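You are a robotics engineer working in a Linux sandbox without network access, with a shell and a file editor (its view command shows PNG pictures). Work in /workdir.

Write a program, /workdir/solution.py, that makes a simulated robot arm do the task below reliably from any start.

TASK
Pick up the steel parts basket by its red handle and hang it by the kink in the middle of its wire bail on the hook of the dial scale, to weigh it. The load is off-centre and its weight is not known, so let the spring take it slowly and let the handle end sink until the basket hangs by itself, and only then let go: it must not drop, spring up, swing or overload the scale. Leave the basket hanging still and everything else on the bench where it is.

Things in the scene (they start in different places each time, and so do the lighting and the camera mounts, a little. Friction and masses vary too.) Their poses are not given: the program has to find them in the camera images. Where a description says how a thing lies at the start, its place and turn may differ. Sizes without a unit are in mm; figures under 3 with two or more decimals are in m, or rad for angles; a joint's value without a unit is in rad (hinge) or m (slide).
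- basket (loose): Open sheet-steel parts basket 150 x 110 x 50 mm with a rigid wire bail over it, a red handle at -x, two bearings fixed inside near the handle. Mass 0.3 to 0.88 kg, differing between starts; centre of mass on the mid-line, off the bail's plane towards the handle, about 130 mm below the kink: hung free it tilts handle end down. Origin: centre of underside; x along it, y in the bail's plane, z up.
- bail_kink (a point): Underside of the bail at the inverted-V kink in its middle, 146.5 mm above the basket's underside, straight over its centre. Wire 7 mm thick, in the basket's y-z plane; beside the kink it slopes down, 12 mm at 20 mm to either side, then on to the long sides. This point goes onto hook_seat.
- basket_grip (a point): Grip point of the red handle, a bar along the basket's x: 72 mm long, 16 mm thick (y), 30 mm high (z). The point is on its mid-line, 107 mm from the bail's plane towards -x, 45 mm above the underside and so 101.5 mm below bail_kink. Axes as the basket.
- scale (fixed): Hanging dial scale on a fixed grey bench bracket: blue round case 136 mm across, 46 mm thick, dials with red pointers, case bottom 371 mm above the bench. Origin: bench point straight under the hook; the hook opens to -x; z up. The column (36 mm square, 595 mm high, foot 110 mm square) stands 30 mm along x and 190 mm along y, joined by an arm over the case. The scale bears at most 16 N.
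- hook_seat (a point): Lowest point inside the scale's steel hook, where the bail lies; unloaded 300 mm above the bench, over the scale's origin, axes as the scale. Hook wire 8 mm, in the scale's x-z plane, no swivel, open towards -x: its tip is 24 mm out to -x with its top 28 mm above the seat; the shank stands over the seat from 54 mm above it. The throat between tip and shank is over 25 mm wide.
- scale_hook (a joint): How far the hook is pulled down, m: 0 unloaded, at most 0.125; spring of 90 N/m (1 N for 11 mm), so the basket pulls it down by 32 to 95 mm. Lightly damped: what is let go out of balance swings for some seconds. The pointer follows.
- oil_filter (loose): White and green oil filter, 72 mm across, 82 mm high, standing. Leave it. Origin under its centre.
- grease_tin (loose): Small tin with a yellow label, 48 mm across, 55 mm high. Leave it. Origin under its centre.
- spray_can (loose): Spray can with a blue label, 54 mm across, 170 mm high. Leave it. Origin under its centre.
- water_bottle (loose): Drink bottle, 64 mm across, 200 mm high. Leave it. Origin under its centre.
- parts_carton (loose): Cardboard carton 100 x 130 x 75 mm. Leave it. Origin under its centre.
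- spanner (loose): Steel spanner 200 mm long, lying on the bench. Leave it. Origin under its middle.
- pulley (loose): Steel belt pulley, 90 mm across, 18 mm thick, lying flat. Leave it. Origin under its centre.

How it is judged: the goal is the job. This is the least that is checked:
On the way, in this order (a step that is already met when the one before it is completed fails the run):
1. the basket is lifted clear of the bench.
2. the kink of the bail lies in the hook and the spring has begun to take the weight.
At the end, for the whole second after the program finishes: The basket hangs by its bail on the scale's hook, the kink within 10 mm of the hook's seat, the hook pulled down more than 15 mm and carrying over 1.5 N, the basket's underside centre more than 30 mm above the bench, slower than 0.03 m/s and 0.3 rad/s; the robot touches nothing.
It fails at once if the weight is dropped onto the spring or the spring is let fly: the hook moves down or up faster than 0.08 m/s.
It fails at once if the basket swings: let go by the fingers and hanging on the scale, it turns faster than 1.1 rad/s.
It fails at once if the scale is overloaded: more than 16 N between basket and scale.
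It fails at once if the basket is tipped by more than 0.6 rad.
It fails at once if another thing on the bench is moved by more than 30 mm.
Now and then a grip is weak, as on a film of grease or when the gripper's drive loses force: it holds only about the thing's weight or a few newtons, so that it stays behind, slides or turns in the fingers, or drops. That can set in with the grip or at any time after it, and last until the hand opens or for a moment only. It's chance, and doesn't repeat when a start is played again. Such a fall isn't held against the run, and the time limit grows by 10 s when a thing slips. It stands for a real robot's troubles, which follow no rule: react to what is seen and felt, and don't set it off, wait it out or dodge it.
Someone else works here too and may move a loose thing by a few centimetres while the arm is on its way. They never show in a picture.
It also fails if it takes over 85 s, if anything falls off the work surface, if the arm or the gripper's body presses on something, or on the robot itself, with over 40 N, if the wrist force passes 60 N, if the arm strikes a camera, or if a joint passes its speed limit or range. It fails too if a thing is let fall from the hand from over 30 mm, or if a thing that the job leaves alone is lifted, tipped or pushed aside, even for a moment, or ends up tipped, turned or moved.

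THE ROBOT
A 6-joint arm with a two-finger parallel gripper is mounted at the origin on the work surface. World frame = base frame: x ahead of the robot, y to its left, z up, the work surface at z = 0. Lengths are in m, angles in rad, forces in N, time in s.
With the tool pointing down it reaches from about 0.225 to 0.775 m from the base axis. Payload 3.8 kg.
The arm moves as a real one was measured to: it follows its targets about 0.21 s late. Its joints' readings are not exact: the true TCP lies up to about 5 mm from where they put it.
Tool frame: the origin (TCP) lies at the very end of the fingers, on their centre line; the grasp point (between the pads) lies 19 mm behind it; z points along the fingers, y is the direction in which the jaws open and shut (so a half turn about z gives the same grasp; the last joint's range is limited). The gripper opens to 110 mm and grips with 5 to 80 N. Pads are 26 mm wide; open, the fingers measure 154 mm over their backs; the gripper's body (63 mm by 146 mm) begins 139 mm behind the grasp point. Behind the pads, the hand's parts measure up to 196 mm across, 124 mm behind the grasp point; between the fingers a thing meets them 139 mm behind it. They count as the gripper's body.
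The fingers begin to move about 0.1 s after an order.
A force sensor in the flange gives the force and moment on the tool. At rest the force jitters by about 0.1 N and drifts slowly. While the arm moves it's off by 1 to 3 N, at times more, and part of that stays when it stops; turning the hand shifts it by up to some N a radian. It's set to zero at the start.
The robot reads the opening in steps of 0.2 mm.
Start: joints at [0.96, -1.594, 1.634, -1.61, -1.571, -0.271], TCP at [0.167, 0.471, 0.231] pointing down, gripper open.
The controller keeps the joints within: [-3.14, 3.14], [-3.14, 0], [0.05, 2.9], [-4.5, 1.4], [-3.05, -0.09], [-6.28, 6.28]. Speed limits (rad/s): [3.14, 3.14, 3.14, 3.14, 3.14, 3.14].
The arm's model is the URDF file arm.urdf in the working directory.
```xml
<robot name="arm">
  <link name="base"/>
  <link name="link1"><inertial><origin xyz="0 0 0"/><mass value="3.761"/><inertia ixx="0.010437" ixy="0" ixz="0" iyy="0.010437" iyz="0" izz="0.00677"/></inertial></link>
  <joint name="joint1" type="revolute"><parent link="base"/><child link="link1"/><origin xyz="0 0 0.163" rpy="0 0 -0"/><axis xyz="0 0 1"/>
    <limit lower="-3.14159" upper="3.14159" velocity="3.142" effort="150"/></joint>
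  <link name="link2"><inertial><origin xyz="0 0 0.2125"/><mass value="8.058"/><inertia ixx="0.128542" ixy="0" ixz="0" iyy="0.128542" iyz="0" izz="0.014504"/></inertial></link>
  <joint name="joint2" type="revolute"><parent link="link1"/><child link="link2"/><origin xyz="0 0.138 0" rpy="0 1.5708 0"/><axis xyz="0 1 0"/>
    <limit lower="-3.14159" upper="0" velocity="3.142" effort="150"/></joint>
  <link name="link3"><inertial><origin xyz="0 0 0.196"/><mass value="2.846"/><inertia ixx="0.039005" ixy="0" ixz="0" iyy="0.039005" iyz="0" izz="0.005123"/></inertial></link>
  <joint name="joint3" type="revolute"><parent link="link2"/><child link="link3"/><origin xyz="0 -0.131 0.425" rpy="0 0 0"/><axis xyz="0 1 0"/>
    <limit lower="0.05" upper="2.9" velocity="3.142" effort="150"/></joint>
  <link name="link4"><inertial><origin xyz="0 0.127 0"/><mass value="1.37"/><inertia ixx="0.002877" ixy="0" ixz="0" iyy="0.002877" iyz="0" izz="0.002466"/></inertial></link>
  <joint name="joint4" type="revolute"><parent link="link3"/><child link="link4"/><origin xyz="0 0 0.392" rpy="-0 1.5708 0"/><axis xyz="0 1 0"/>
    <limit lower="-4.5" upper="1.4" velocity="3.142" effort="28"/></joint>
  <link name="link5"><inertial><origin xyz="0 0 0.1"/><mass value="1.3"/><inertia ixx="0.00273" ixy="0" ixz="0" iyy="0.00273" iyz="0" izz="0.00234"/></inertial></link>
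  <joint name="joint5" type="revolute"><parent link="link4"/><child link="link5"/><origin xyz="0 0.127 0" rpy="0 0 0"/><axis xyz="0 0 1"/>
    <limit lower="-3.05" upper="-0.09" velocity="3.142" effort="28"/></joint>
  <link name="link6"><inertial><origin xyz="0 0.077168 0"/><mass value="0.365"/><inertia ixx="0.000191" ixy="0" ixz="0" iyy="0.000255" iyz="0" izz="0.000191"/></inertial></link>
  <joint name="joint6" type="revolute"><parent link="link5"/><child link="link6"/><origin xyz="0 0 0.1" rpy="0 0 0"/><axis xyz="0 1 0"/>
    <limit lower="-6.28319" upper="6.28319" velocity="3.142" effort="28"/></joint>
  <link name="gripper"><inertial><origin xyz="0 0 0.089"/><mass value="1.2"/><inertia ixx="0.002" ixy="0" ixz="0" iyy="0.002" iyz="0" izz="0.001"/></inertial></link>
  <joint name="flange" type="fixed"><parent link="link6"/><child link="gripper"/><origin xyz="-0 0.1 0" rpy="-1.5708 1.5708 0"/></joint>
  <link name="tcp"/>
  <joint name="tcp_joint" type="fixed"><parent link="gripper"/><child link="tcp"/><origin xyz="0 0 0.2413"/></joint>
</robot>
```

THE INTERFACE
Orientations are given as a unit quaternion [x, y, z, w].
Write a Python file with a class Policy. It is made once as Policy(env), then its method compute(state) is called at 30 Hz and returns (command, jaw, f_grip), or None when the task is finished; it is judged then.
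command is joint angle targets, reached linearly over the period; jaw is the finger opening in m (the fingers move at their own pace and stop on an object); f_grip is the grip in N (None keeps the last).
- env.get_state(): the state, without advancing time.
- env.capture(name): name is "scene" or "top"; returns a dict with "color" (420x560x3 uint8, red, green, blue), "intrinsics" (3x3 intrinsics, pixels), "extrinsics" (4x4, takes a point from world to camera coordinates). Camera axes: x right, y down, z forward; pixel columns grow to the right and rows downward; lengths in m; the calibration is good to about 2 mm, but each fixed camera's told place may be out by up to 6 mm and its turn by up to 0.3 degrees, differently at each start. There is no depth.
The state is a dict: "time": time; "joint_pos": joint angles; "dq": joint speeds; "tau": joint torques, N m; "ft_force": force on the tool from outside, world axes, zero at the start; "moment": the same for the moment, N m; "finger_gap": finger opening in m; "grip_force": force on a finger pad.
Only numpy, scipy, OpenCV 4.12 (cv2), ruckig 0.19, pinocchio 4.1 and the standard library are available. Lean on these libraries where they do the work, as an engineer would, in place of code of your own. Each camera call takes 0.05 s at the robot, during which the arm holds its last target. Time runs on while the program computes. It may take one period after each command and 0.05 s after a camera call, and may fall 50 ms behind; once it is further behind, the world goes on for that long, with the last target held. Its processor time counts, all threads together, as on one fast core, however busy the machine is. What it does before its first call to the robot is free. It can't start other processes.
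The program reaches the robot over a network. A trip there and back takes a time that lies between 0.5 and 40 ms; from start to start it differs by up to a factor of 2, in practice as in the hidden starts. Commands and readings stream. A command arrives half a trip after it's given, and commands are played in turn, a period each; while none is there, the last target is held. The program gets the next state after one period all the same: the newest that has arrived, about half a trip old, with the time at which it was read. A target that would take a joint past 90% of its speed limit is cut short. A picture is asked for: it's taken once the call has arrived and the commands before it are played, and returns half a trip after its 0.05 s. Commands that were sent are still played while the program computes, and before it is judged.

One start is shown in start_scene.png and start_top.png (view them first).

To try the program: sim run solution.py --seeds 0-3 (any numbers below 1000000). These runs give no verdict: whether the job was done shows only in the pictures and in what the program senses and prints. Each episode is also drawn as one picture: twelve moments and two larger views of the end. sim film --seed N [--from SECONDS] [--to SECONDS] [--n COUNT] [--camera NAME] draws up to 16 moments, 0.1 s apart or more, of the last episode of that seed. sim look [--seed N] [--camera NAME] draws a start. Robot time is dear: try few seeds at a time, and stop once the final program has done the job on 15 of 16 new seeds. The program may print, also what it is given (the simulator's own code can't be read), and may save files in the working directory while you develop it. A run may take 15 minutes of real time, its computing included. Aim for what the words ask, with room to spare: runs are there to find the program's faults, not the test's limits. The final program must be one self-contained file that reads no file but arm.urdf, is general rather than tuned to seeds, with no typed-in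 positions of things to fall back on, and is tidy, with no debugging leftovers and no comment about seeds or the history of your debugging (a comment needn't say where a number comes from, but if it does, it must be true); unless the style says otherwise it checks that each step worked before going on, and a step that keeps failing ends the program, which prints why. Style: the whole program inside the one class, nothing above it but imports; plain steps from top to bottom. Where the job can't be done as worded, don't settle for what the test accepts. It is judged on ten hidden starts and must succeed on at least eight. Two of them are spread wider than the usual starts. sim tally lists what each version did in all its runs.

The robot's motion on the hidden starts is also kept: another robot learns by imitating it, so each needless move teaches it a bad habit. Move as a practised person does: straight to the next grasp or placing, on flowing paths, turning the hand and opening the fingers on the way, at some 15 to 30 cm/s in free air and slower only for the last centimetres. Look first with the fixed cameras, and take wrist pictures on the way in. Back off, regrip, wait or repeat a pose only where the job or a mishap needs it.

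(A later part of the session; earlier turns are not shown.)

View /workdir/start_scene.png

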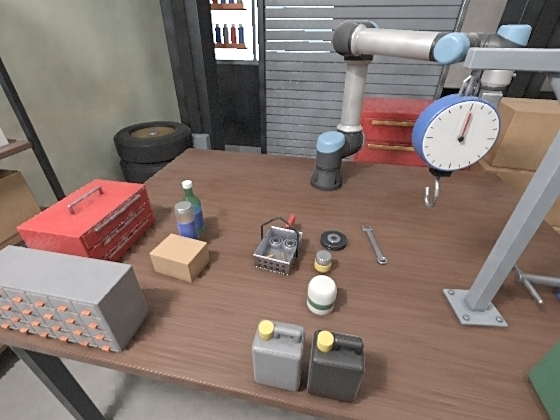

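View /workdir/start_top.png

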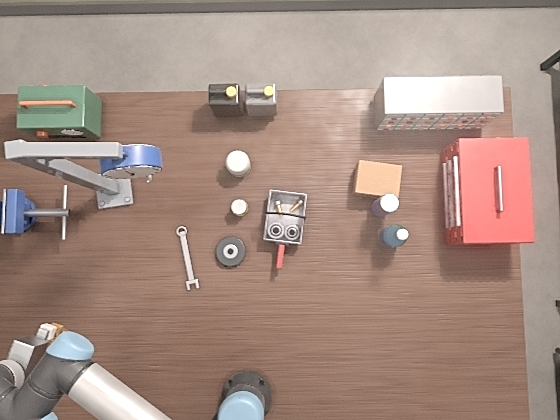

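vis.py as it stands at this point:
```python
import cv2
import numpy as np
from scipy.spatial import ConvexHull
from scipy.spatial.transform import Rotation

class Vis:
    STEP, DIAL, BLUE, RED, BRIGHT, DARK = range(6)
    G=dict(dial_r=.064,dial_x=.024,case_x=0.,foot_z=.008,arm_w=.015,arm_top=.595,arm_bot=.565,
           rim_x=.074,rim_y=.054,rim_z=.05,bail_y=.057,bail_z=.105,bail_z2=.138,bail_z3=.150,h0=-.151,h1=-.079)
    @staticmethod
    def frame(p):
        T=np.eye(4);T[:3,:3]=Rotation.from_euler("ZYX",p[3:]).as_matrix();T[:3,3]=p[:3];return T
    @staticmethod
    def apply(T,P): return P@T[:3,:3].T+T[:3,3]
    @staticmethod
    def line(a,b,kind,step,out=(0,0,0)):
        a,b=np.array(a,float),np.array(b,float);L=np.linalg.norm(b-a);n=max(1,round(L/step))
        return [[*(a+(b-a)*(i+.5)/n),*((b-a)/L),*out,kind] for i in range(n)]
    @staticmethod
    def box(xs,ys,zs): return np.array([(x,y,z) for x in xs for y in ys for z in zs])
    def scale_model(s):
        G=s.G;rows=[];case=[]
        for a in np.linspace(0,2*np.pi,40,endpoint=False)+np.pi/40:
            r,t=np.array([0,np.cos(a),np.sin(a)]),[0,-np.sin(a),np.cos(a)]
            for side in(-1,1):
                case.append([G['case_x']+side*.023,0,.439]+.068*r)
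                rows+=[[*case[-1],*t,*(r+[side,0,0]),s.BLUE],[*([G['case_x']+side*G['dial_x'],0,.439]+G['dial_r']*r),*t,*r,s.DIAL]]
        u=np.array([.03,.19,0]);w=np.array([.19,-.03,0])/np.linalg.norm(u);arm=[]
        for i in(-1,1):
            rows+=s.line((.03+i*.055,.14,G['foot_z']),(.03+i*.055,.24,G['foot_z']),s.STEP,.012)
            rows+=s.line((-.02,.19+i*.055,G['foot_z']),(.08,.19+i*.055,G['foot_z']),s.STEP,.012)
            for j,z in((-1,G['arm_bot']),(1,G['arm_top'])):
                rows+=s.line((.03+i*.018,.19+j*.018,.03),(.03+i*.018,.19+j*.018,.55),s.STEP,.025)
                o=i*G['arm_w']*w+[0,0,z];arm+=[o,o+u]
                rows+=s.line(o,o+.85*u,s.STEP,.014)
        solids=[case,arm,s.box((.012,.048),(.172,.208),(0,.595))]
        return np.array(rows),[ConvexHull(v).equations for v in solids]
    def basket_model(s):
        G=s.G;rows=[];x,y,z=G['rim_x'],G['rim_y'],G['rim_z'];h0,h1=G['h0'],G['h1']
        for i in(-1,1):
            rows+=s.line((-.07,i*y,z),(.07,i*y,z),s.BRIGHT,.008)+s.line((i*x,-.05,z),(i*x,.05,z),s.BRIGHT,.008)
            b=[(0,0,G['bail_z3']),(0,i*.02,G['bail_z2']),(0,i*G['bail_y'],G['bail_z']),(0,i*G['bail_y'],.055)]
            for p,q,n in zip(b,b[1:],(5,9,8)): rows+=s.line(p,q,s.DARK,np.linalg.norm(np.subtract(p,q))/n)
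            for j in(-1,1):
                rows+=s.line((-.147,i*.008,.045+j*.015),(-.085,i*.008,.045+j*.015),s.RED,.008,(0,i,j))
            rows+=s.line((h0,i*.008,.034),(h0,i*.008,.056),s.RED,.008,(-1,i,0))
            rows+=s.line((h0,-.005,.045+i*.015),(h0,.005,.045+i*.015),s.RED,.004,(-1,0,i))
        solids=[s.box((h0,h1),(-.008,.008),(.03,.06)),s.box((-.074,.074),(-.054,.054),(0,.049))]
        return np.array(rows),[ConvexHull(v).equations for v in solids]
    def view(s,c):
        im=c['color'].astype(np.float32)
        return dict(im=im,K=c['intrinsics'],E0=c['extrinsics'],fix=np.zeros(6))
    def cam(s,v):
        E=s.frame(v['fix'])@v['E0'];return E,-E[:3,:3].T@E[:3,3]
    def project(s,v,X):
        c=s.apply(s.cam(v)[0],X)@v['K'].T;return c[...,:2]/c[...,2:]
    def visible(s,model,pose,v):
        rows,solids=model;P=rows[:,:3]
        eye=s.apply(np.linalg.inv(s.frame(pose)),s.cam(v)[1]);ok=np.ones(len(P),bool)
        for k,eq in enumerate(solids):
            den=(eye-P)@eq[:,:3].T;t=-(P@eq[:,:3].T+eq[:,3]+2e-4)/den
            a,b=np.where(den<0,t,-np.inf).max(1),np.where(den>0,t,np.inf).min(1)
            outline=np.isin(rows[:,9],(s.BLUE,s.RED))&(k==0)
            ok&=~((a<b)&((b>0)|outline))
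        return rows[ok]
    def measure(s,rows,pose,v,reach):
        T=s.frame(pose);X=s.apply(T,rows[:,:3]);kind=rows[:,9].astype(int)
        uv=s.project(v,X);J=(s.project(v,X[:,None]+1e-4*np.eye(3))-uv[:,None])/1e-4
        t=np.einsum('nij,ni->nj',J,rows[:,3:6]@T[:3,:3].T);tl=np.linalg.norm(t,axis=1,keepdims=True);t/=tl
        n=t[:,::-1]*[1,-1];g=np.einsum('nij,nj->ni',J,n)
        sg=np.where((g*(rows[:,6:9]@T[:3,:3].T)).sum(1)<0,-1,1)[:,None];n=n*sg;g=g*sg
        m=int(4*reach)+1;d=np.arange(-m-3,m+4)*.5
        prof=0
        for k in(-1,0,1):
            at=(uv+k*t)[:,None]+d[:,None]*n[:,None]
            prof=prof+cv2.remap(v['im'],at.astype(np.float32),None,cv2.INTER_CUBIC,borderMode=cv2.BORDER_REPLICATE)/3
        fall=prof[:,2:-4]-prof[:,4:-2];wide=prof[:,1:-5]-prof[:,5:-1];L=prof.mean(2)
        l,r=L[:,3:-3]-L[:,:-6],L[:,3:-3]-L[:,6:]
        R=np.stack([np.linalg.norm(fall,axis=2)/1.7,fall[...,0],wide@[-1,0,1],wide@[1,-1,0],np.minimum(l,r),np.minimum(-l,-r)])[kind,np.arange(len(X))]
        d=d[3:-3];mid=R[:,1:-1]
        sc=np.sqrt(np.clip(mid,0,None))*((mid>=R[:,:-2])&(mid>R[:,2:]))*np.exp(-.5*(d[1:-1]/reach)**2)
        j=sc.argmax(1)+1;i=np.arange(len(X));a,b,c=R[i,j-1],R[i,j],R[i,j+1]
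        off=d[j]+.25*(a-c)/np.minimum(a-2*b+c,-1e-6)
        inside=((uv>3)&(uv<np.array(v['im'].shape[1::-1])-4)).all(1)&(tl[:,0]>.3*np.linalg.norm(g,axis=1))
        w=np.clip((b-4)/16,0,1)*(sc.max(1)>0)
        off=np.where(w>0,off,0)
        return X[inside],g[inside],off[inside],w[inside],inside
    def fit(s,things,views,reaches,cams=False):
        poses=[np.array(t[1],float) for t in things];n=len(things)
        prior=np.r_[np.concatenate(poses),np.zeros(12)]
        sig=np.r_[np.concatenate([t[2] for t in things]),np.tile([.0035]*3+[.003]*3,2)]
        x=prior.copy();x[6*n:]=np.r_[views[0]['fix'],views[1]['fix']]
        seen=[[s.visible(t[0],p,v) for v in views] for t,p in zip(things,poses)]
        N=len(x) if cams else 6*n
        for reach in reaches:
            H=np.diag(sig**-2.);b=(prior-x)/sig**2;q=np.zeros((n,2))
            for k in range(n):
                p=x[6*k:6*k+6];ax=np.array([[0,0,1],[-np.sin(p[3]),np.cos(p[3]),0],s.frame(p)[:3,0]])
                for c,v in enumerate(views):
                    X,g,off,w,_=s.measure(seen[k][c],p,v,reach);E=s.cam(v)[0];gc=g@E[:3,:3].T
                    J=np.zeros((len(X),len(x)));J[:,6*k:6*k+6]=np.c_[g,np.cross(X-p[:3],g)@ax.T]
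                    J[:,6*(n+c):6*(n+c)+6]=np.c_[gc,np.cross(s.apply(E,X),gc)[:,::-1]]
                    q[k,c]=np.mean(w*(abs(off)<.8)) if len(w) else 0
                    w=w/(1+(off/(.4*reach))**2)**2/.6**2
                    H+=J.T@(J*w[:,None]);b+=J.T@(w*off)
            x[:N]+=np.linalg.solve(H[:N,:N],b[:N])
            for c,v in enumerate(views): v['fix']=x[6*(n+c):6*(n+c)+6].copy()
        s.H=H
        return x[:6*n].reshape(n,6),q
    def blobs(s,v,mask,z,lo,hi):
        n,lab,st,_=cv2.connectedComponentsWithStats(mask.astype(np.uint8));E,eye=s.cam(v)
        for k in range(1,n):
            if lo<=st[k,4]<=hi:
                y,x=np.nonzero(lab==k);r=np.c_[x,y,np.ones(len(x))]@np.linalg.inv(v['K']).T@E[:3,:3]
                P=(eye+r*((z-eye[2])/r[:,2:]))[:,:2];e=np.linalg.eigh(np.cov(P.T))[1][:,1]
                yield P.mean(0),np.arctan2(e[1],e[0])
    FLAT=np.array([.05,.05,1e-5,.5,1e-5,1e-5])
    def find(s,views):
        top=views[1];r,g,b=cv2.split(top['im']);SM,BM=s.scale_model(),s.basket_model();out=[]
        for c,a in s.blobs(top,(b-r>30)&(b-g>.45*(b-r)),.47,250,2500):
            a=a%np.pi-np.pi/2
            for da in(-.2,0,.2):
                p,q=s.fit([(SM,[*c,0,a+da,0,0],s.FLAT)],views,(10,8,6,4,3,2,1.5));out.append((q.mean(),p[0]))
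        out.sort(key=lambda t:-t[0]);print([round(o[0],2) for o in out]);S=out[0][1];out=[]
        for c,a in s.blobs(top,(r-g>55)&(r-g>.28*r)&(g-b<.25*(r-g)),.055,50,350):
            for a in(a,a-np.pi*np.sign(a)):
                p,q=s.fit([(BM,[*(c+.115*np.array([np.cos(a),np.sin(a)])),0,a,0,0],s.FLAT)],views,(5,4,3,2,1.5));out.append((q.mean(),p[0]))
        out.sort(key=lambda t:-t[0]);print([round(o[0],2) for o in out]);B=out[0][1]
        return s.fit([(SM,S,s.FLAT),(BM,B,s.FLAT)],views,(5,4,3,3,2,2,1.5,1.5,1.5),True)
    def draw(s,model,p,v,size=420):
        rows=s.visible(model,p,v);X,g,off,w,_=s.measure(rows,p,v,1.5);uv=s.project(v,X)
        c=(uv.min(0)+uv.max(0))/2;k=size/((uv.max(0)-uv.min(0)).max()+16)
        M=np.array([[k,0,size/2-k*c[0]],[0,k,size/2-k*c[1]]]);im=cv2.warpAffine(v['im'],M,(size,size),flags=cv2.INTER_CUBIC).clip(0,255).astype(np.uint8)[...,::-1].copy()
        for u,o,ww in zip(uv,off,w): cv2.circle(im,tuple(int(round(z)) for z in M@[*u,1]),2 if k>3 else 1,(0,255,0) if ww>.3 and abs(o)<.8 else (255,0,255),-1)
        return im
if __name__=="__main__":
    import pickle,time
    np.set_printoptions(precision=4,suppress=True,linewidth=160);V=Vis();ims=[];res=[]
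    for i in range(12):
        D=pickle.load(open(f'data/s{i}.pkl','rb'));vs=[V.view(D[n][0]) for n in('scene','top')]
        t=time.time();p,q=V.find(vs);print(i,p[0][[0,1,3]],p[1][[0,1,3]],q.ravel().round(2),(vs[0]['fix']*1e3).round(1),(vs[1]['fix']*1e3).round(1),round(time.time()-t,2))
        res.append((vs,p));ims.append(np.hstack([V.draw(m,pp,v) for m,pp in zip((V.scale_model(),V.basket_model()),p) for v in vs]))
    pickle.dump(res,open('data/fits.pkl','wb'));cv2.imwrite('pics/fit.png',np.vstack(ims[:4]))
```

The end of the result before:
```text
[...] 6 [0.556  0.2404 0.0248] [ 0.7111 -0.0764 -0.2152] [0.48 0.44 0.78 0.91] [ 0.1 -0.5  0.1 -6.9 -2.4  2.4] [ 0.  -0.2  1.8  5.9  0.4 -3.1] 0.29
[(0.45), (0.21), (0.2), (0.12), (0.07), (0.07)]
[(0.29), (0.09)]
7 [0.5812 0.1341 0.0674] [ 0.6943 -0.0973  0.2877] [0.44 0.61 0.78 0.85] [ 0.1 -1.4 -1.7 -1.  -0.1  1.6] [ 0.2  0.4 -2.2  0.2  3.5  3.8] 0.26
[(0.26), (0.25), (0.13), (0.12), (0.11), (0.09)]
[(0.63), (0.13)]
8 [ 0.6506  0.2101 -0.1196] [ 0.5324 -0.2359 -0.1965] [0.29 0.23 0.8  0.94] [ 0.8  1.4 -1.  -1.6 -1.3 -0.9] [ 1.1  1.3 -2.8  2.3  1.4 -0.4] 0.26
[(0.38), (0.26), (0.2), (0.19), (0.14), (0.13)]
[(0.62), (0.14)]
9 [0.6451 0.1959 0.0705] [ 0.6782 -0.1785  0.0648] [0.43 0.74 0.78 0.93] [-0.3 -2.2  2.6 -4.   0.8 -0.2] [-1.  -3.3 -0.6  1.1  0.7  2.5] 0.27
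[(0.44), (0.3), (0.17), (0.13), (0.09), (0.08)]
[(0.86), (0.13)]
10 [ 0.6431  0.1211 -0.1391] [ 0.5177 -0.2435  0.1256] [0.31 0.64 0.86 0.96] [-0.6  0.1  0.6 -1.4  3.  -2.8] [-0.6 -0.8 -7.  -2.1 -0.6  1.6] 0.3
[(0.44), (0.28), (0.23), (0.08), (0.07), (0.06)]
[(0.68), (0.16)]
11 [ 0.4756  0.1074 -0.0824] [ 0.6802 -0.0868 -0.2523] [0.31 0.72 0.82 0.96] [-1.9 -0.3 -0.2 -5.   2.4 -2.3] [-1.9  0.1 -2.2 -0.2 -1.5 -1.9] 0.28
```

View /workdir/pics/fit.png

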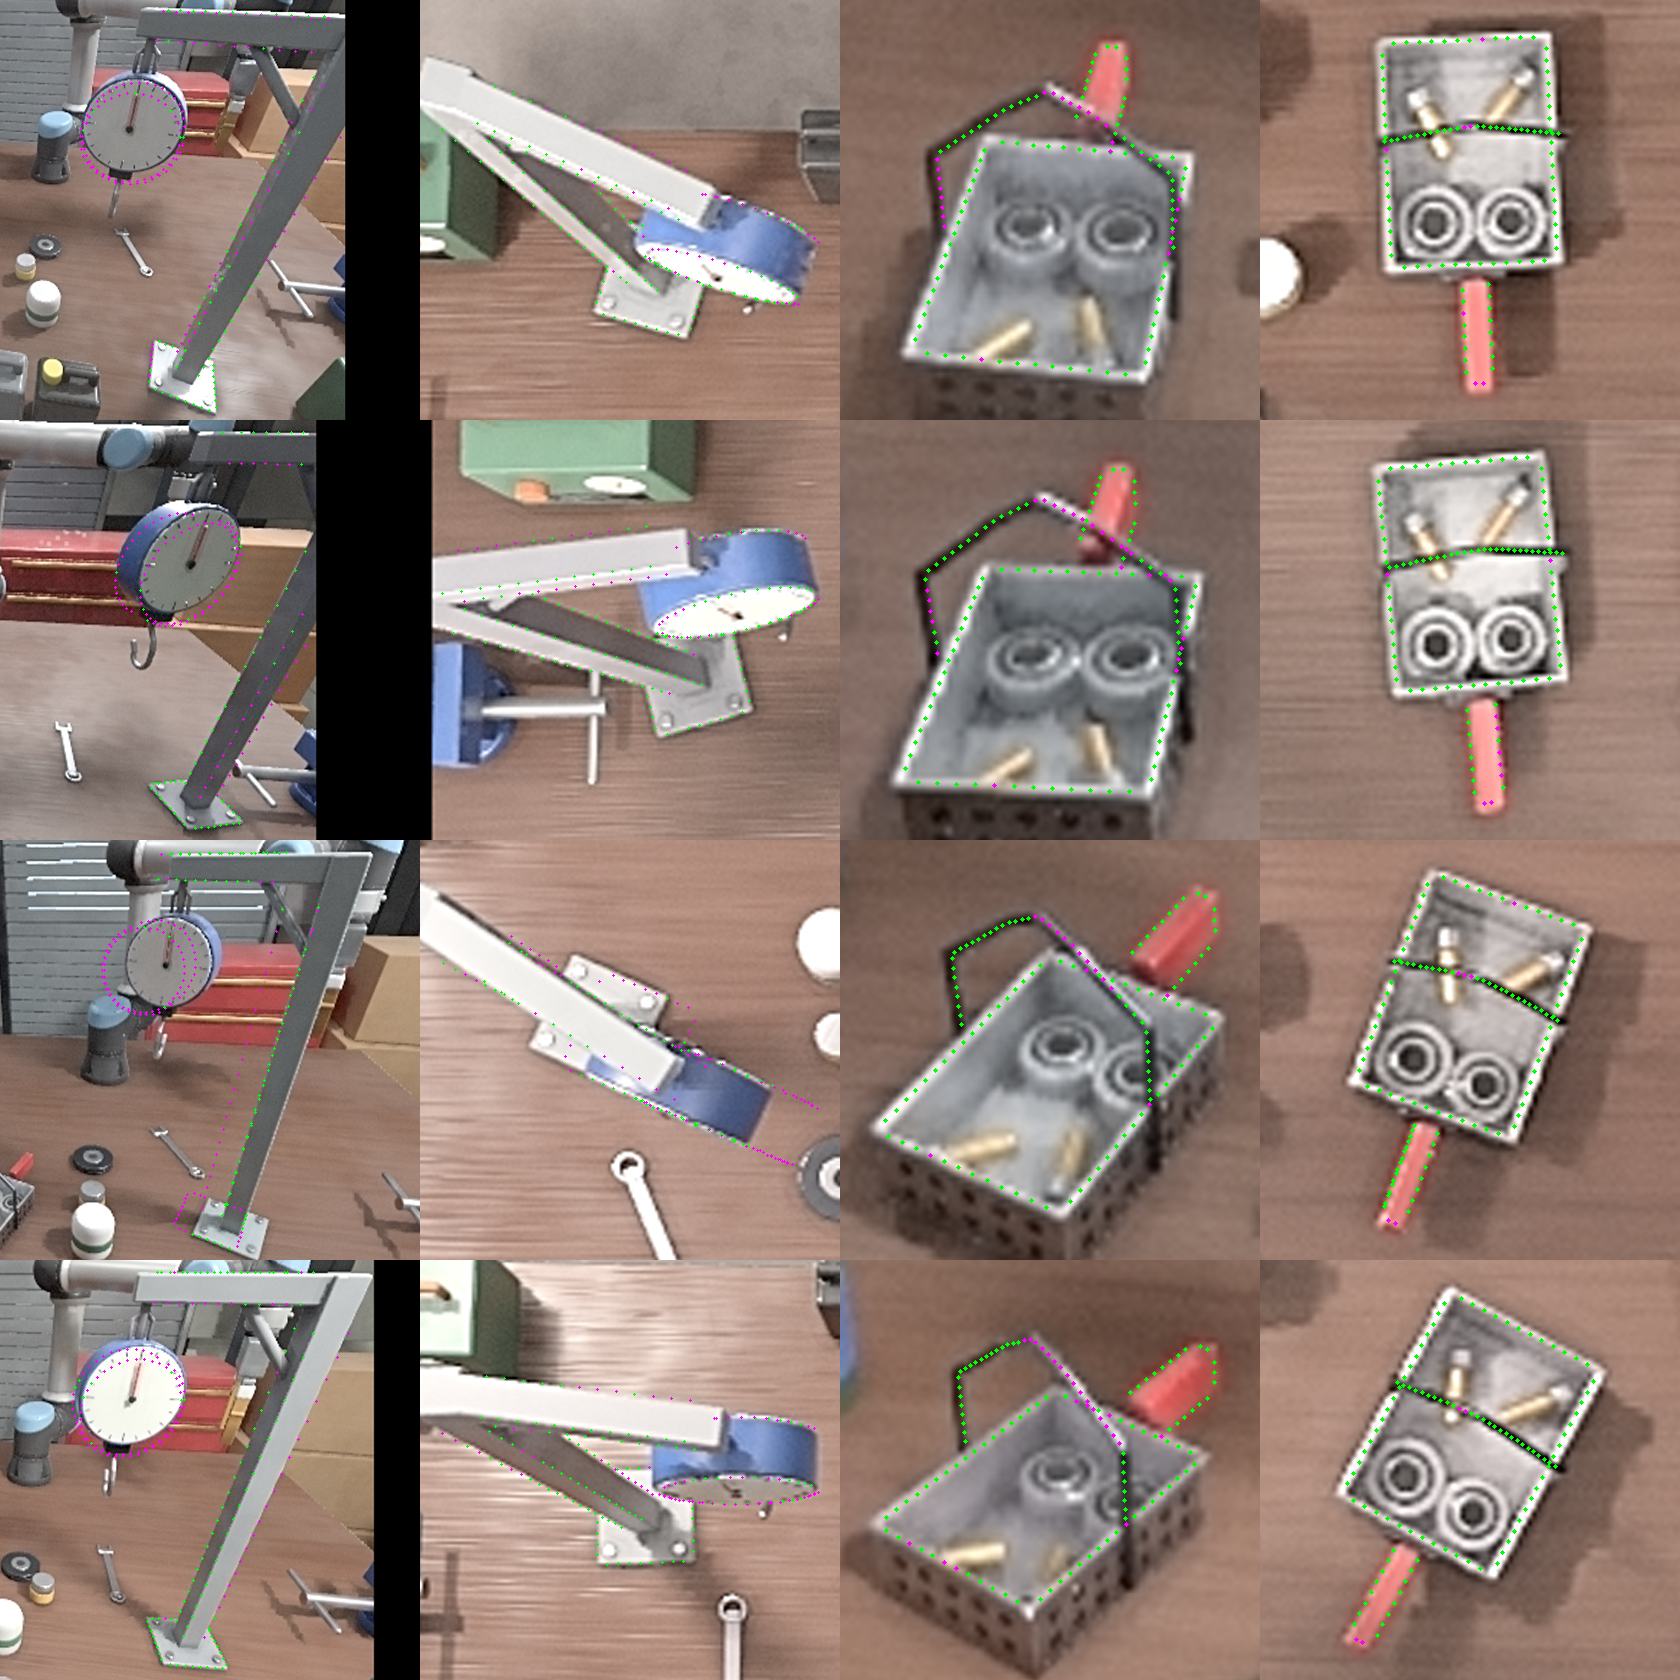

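```bash
cd /workdir; python3 - <<'E'
s=open('vis.py').read()
s=s.replace("0,.439]","0,G['case_z']]").replace("G=dict(","G=dict(case_z=.451,col_w=.018,foot_w=.055,arm_x=0.,case_r=.068,case_h=.023,").replace("+.068*r","+G['case_r']*r").replace("side*.023","side*G['case_h']")
s=s.replace("i*.018","i*G['col_w']").replace("j*.018","j*G['col_w']").replace("i*.055","i*G['foot_w']").replace("(.012,.048),(.172,.208)","(.03-G['col_w'],.03+G['col_w']),(.19-G['col_w'],.19+G['col_w'])")
s=s.replace("""            for da in(-.2,0,.2):
                p,q=s.fit([(SM,[*c,0,a+da,0,0],s.FLAT)],views,(10,8,6,4,3,2,1.5))""","""            for da,dy in[(i,j) for i in(-.2,0,.2) for j in(0,.025)]:
                p,q=s.fit([(SM,[*(c+dy*np.array([-np.sin(a),np.cos(a)])),0,a+da,0,0],s.FLAT)],views,(10,8,6,4,3,2,1.5))""")
open('vis.py','w').write(s)
E
python3 vis.py | sed 's/np.float64//g'
cat > cal.py <<'E'
from vis import *
import pickle
np.set_printoptions(precision=4,suppress=True,linewidth=160)
V=Vis();res=pickle.load(open('data/fits.pkl','rb'));keys=[k for k in V.G if k not in('case_r','case_h')];K=len(keys)
for it in range(14):
    reach=2.5 if it<6 else 1.5
    M=[V.scale_model(),V.basket_model()];dM=[]
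    for k in keys:
        V.G[k]+=1e-6;dM.append([(a[0][:,:3]-b[0][:,:3])/1e-6 for a,b in zip([V.scale_model(),V.basket_model()],M)]);V.G[k]-=1e-6
    HH=np.eye(K)/.003**2;bb=np.zeros(K);Q=[]
    for i,(vs,p) in enumerate(res):
        p,q=V.fit([(M[0],p[0],V.FLAT),(M[1],p[1],V.FLAT)],vs,(3,reach,reach,reach),True);res[i]=(vs,p);Q.append(q.ravel())
        B=np.zeros((24,K))
        for k in range(2):
          for c,v in enumerate(vs):
            rows=V.visible((np.c_[M[k][0],np.arange(len(M[k][0]))],M[k][1]),p[k],v);X,g,off,w,ins=V.measure(rows,p[k],v,reach);idx=rows[ins,10].astype(int)
            R=V.frame(p[k])[:3,:3];JG=np.stack([(g*(d[k][idx]@R.T)).sum(1) for d in dM],1)
            w=w/(1+(off/(.4*reach))**2)**2/.36;E=V.cam(v)[0];gc=g@E[:3,:3].T
            J=np.zeros((len(X),24));J[:,6*k:6*k+4]=np.c_[g,np.cross(X-p[k][:3],g)[:,2]];J[:,12+6*c:18+6*c]=np.c_[gc,np.cross(V.apply(E,X),gc)[:,::-1]]
            HH+=JG.T@(JG*w[:,None]);bb+=JG.T@(w*off);B+=J.T@(JG*w[:,None])
        HH-=B.T@np.linalg.solve(V.H,B)
    d=np.linalg.solve(HH,bb)
    for k,x in zip(keys,d):V.G[k]+=x
    V.G['dial_x']=max(V.G['dial_x'],.023)
print({k:round(float(v),4) for k,v in V.G.items()});print(np.array(Q).round(2))
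for vs,p in res: print(p[0][[0,1,3]],p[1][[0,1,3]],(vs[0]['fix']*1e3).round(1),(vs[1]['fix']*1e3).round(1))
pickle.dump((res,V.G),open('data/cal.pkl','wb'))
ims=[]
for vs,p in res:
    v=vs[0];T=V.frame(p[0]);pts=V.project(v,V.apply(T,np.array([(0,0,.33),(0,0,.296),(-.024,0,.324),(0,0,.354),(0,0,.371),(.02,0,.316),(-.02,0,.316)])));c=pts[0];k=7;size=400
    Mx=np.array([[k,0,size/2-k*c[0]],[0,k,size/2-k*c[1]]]);im=cv2.warpAffine(v['im'],Mx,(size,size),flags=cv2.INTER_CUBIC).clip(0,255).astype(np.uint8)[...,::-1].copy()
    for u in pts[1:]: cv2.circle(im,tuple(int(round(z)) for z in Mx@[*u,1]),3,(0,255,0),-1)
    ims.append(im)
cv2.imwrite('pics/fit.png',np.vstack([np.hstack(ims[i:i+4]) for i in(0,4,8)]))
E
python3 cal.py
```

View /workdir/pics/fit.png

```text
[(0.47), (0.31), (0.25), (0.2), (0.2), (0.15), (0.14), (0.14), (0.14), (0.13), (0.13), (0.12)]
[(0.43), (0.1)]
0 [ 0.6982  0.1064 -0.279 ] [ 0.6428 -0.174   0.0419] [0.37 0.8  0.77 0.93] [ 1.5 -6.3  0.5 -0.8 -1.9  0.7] [ 0.8 -4.2 -1.6  3.  -1.4  0.5] 0.71
[(0.5), (0.49), (0.29), (0.26), (0.18), (0.15), (0.15), (0.15), (0.12), (0.11), (0.11), (0.1)]
[(0.5), (0.08)]
1 [0.6147 0.2697 0.253 ] [ 0.6177 -0.2432  0.0654] [0.43 0.78 0.77 0.94] [-4.3 -1.1 -2.3 -1.2 -2.5 -1.7] [-4.   1.7 -1.6  0.3 -0.6 -3.6] 0.67
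[(0.66), (0.62), (0.36), (0.34), (0.33), (0.2)]
[(0.55), (0.14)]
2 [ 0.5049  0.0918 -0.4076] [ 0.6555 -0.1916 -0.3357] [0.65 0.86 0.86 0.94] [ 1.2  0.7  2.4 -2.9  0.6 -0.5] [ 0.9 -2.3 -4.8  1.6  1.2  2.9] 0.4
[(0.59), (0.47), (0.34), (0.33), (0.3), (0.27), (0.15), (0.12), (0.11), (0.11), (0.1), (0.09)]
[(0.68), (0.1)]
3 [0.6332 0.116  0.0431] [ 0.5594 -0.2031 -0.4662] [0.71 0.58 0.8  0.95] [ 0.9 -4.4  0.2  2.8 -3.2 -5.6] [ 0.5 -3.  -5.2  1.4  4.3 -1.8] 0.7
[(0.44), (0.33), (0.3), (0.27), (0.15), (0.14), (0.14), (0.14), (0.13), (0.12), (0.1), (0.08)]
[(0.55), (0.16)]
4 [ 0.5937  0.2637 -0.2212] [ 0.5983 -0.2386 -0.481 ] [0.64 0.79 0.8  0.91] [-0.  -6.1 -2.1  0.9 -4.2  3.1] [-0.2 -1.5 -1.1  3.1  0.4 -2. ] 0.66
[(0.61), (0.58), (0.44), (0.4), (0.33), (0.28), (0.21), (0.19), (0.17), (0.15), (0.14), (0.13)]
[(0.67), (0.09)]
5 [ 0.6032  0.1904 -0.3177] [ 0.5395 -0.1239 -0.2095] [0.56 0.7  0.77 0.93] [-0.4 -3.9 -2.4  0.7 -3.7 -0.4] [-0.5 -0.2 -2.2  2.4  1.1 -1. ] 0.68
[(0.57), (0.52), (0.41), (0.31), (0.24), (0.22), (0.08), (0.08), (0.06), (0.06), (0.06), (0.05)]
[(0.83), (0.15)]
6 [0.5532 0.2422 0.0608] [ 0.7084 -0.0748 -0.2167] [0.57 0.7  0.8  0.91] [-1.1 -2.4 -4.1 -2.1 -2.4 -1.3] [-0.9  2.2 -0.6  2.3  2.2  0.2] 0.7
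[(0.51), (0.43), (0.28), (0.26), (0.23), (0.21), (0.12), (0.1), (0.09), (0.08), (0.07), (0.06)]
[(0.29), (0.09)]
7 [0.5807 0.1358 0.0618] [ 0.6963 -0.0952  0.287 ] [0.68 0.73 0.77 0.84] [ 1.  -5.6 -3.   0.6 -3.5 -1.2] [ 1.  -0.9 -2.4  2.9  4.1  1.7] 0.62
[(0.61), (0.33), (0.29), (0.25), (0.23), (0.18), (0.15), (0.14), (0.1), (0.1), (0.09), (0.05)]
[(0.63), (0.13)]
8 [0.6481 0.2239 0.0038] [ 0.5347 -0.2324 -0.1972] [0.6  0.73 0.82 0.94] [ 0.8 -1.5 -1.5  3.5 -4.  -2.7] [ 1.  -0.1 -5.6  2.   3.4 -2.8] 0.42
[(0.46), (0.3), (0.26), (0.26), (0.23), (0.19), (0.18), (0.18), (0.18), (0.15), (0.15), (0.1)]
[(0.62), (0.14)]
9 [0.6434 0.1975 0.0576] [ 0.6794 -0.1768  0.0653] [0.51 0.85 0.76 0.93] [-0.1 -4.7  2.9 -2.9 -1.  -2. ] [-1.  -5.  -1.7  2.   1.8  0.6] 0.52
[(0.54), (0.48), (0.38), (0.37), (0.29), (0.17), (0.13), (0.13), (0.11), (0.09), (0.08), (0.08)]
[(0.86), (0.13)]
10 [ 0.6454  0.1331 -0.1542] [ 0.5216 -0.2407  0.1266] [0.49 0.73 0.81 0.97] [ 1.2 -3.9 -0.9 -1.3  0.3 -4. ] [ 1.  -1.8 -2.6  1.1  0.5 -1.5] 0.46
[(0.63), (0.61), (0.33), (0.32), (0.27), (0.24), (0.09), (0.07), (0.07), (0.07), (0.06), (0.05)]
[(0.68), (0.16)]
11 [ 0.4771  0.1117 -0.0872] [ 0.6835 -0.0832 -0.2533] [0.65 0.68 0.8  0.96] [-0.5 -1.3 -1.6  2.1 -2.   1.3] [-0.4  0.6 -0.9  0.3 -0.3 -3.5] 0.42
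{'case_z': 0.2741, 'col_w': 0.0171, 'foot_w': 0.0602, 'arm_x': 0.0, 'case_r': 0.068, 'case_h': 0.023, 'dial_r': 0.0691, 'dial_x': 0.0247, 'case_x': -0.0009, 'foot_z': -0.1836, 'arm_w': 0.0153, 'arm_top': 0.4385, 'arm_bot': 0.3947, 'rim_x': 0.0938, 'rim_y': 0.0534, 'rim_z': -0.1952, 'bail_y': 0.0749, 'bail_z': -0.1375, 'bail_z2': -0.1038, 'bail_z3': -0.0761, 'h0': -0.0709, 'h1': -0.079}
[[0.21 0.34 0.08 0.57]
 [0.17 0.38 0.1  0.24]
 [0.28 0.5  0.12 0.61]
 [0.29 0.4  0.14 0.62]
 [0.2  0.3  0.12 0.38]
 [0.21 0.5  0.14 0.43]
 [0.23 0.25 0.16 0.44]
 [0.28 0.35 0.18 0.33]
 [0.21 0.22 0.07 0.41]
 [0.22 0.41 0.1  0.58]
 [0.24 0.31 0.1  0.47]
 [0.3  0.5  0.2  0.53]]
[ 0.6998  0.102  -0.2825] [ 0.6544 -0.1737  0.0488] [ 0.1 -2.5 -1.9 -0.2  0.5  0.8] [ 0.1  0.2  0.  -0.2 -0.8 -0.1]
[0.6092 0.2713 0.2539] [ 0.6169 -0.2531  0.0063] [-1.6 -0.9  0.3 -0.3 -1.3  0.2] [-1.6 -0.4  0.7  0.6 -2.2 -1.3]
[ 0.5024  0.091  -0.4075] [ 0.654  -0.1916 -0.3268] [ 0.8  2.4  3.6 -1.2  0.9 -2.6] [ 0.4 -1.9 -0.5  0.2  1.3  4.6]
[0.6348 0.1119 0.0532] [ 0.5543 -0.2027 -0.4607] [ 1.5  0.6 -0.1 -0.1 -0.1 -0.5] [ 1.5  0.3  1.1  0.9  1.6 -0.5]
[ 0.6005  0.2579 -0.1797] [ 0.5929 -0.2439 -0.4758] [-1.7 -2.3  0.7 -0.1 -0.2  0.9] [-1.9 -1.5 -0.3 -0.5 -2.3  1. ]
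[ 0.6097  0.1897 -0.2543] [ 0.5291 -0.1269 -0.2202] [ 1.6 -1.3  3.9  1.3 -0.8  3.3] [ 0.9 -4.3 -0.7  1.  -1.1  2.5]
[0.5539 0.2395 0.0647] [ 0.7053 -0.0806 -0.2253] [-0.6 -0.1 -0.4 -1.9  1.8 -2.6] [-0.5  0.4 -0.1 -0.7 -1.3 -0. ]
[0.5764 0.1306 0.0334] [ 0.6917 -0.099   0.3005] [ 1.6  2.  -0.7  1.8  1.5  0.5] [ 1.8  1.5  0.1 -1.7  3.2  1.8]
[0.6467 0.2223 0.0085] [ 0.5254 -0.2398 -0.2394] [ 1.2  4.4  2.5  2.   0.4 -0.5] [ 1.1 -0.2 -0.5 -0.9  2.5 -0.9]
[0.6425 0.1945 0.063 ] [ 0.6614 -0.184   0.0365] [ 0.7  0.3  5.4 -2.   0.8 -2.6] [-0.1 -4.8 -2.3  0.9 -0.8  2.5]
[ 0.6485  0.1331 -0.1358] [ 0.5249 -0.2493  0.056 ] [ 1.1 -2.8 -0.4 -2.3  1.6 -1. ] [ 1.  -1.3  0.6  0.6  0.5 -1.1]
[ 0.4765  0.1124 -0.0534] [ 0.6867 -0.0813 -0.2017] [-0.5  1.6  2.4  1.3 -0.7  0.2] [-0.7 -1.1 -0.5 -0.3 -1.6  1.3]
```

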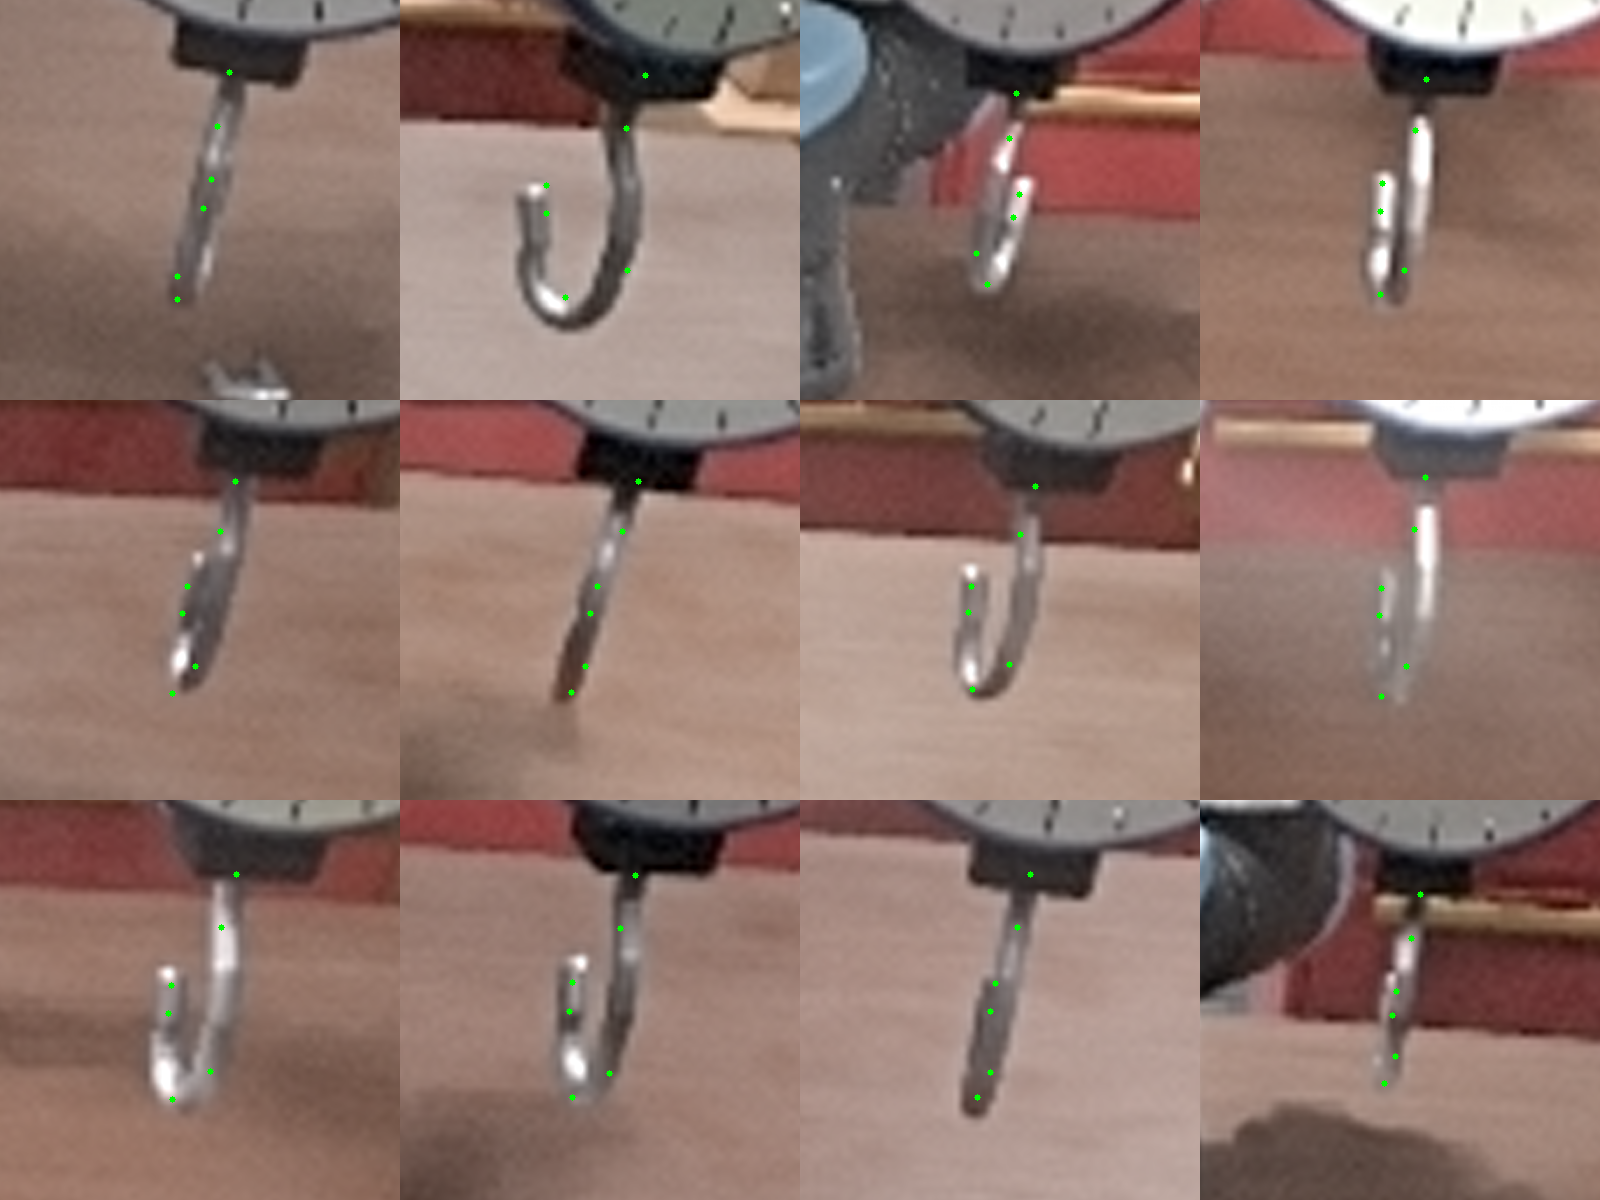

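```bash
cd /workdir; python3 - <<'E'
s=open('cal.py').read()
s=s.replace("B=np.zeros((24,K))","B=np.zeros((24,K));sig=np.r_[V.FLAT,V.FLAT,np.tile([.0035]*3+[.003]*3,2)];A=np.diag(sig**-2.);a=-np.r_[np.zeros(12),vs[0]['fix'],vs[1]['fix']]/sig**2")
s=s.replace("B+=J.T@(JG*w[:,None])","B+=J.T@(JG*w[:,None]);A+=J.T@(J*w[:,None]);a+=J.T@(w*off)")
s=s.replace("HH-=B.T@np.linalg.solve(V.H,B)","HH-=B.T@np.linalg.solve(A,B);bb-=B.T@np.linalg.solve(A,a)")
s=s.replace("('case_r','case_h')","('case_r','case_h','h1','arm_x')")
open('cal.py','w').write(s)
E
python3 cal.py
```

View /workdir/pics/fit.png

```text
{'case_z': 0.4556, 'col_w': 0.0171, 'foot_w': 0.0551, 'arm_x': 0.0, 'case_r': 0.068, 'case_h': 0.023, 'dial_r': 0.0636, 'dial_x': 0.023, 'case_x': -0.0003, 'foot_z': 0.0081, 'arm_w': 0.0144, 'arm_top': 0.597, 'arm_bot': 0.5683, 'rim_x': 0.0747, 'rim_y': 0.0547, 'rim_z': 0.0506, 'bail_y': 0.0589, 'bail_z': 0.1035, 'bail_z2': 0.1376, 'bail_z3': 0.1481, 'h0': -0.1561, 'h1': -0.079}
[[0.76 0.9  0.87 0.94]
 [0.74 0.93 0.89 0.96]
 [0.79 0.72 0.94 0.96]
 [0.93 0.75 0.83 0.96]
 [0.92 0.77 0.91 0.97]
 [0.84 0.85 0.87 0.94]
 [0.82 0.77 0.84 0.93]
 [0.86 0.83 0.82 0.88]
 [0.88 0.79 0.87 0.96]
 [0.83 0.92 0.86 0.96]
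 [0.83 0.88 0.89 0.99]
 [0.78 0.79 0.89 0.98]]
[ 0.6992  0.1043 -0.2822] [ 0.6432 -0.1765  0.0405] [-0.  -3.9  0.2 -2.6  2.3  3. ] [-0.4 -2.3  0.2 -0.2 -2.1  1.5]
[0.6118 0.2692 0.2547] [ 0.6151 -0.2462  0.0658] [-3.4  1.6  0.1 -0.9 -1.8 -2. ] [-3.2  1.8  5.2  0.3 -2.6 -1.8]
[ 0.5038  0.0908 -0.4097] [ 0.6549 -0.194  -0.3372] [ 1.7  0.6  4.9 -3.8  1.7 -2.6] [ 1.  -4.2 -1.5  1.6 -0.2  2.3]
[0.6326 0.1146 0.0494] [ 0.5573 -0.2067 -0.4687] [ 1.1  0.7  2.2  1.1 -1.  -2.7] [ 0.9 -1.6  0.8  0.7  2.2  0.5]
[ 0.5929  0.2636 -0.2225] [ 0.5966 -0.2424 -0.4861] [-0.1 -3.1  1.  -0.8 -1.9  4. ] [-0.4 -2.4 -0.   2.3 -2.  -1.5]
[ 0.6036  0.1923 -0.3141] [ 0.5393 -0.1237 -0.2103] [-1.1 -1.  -0.4  0.4 -3.9  1.9] [-1.1  0.2  1.9  2.3  1.6 -0.6]
[0.5519 0.2424 0.0587] [ 0.7069 -0.0763 -0.2187] [-1.  -0.8 -1.5 -1.5 -0.  -1.8] [-0.9  1.1  1.7  0.1  1.6  0.6]
[0.5795 0.1349 0.0559] [ 0.6944 -0.0982  0.2893] [ 0.4 -1.5  0.9  1.   1.2  0.6] [ 0.3 -1.6  0.2 -1.7  2.9  2.5]
[0.646  0.2252 0.0037] [ 0.5321 -0.2339 -0.197 ] [ 1.3  0.9  1.3  4.2 -3.3 -2.7] [ 1.2 -0.8  0.4  1.3  2.7 -1.8]
[0.6416 0.1967 0.0559] [ 0.6779 -0.1792  0.0647] [-0.1 -2.8  5.1 -4.3  0.6 -2.5] [-1.2 -5.4  3.   1.5  0.6  1.5]
[ 0.6461  0.1333 -0.1539] [ 0.5216 -0.2424  0.1247] [ 0.6 -0.9  0.8 -2.2  2.2 -1.7] [ 0.4 -1.1  2.3 -0.2 -0.  -1.2]
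[ 0.4751  0.1122 -0.0851] [ 0.6812 -0.0838 -0.2536] [-1.   1.2  1.1  0.8 -0.9  1.1] [-1.   0.1  1.7 -0.2 -0.2 -2.4]
```

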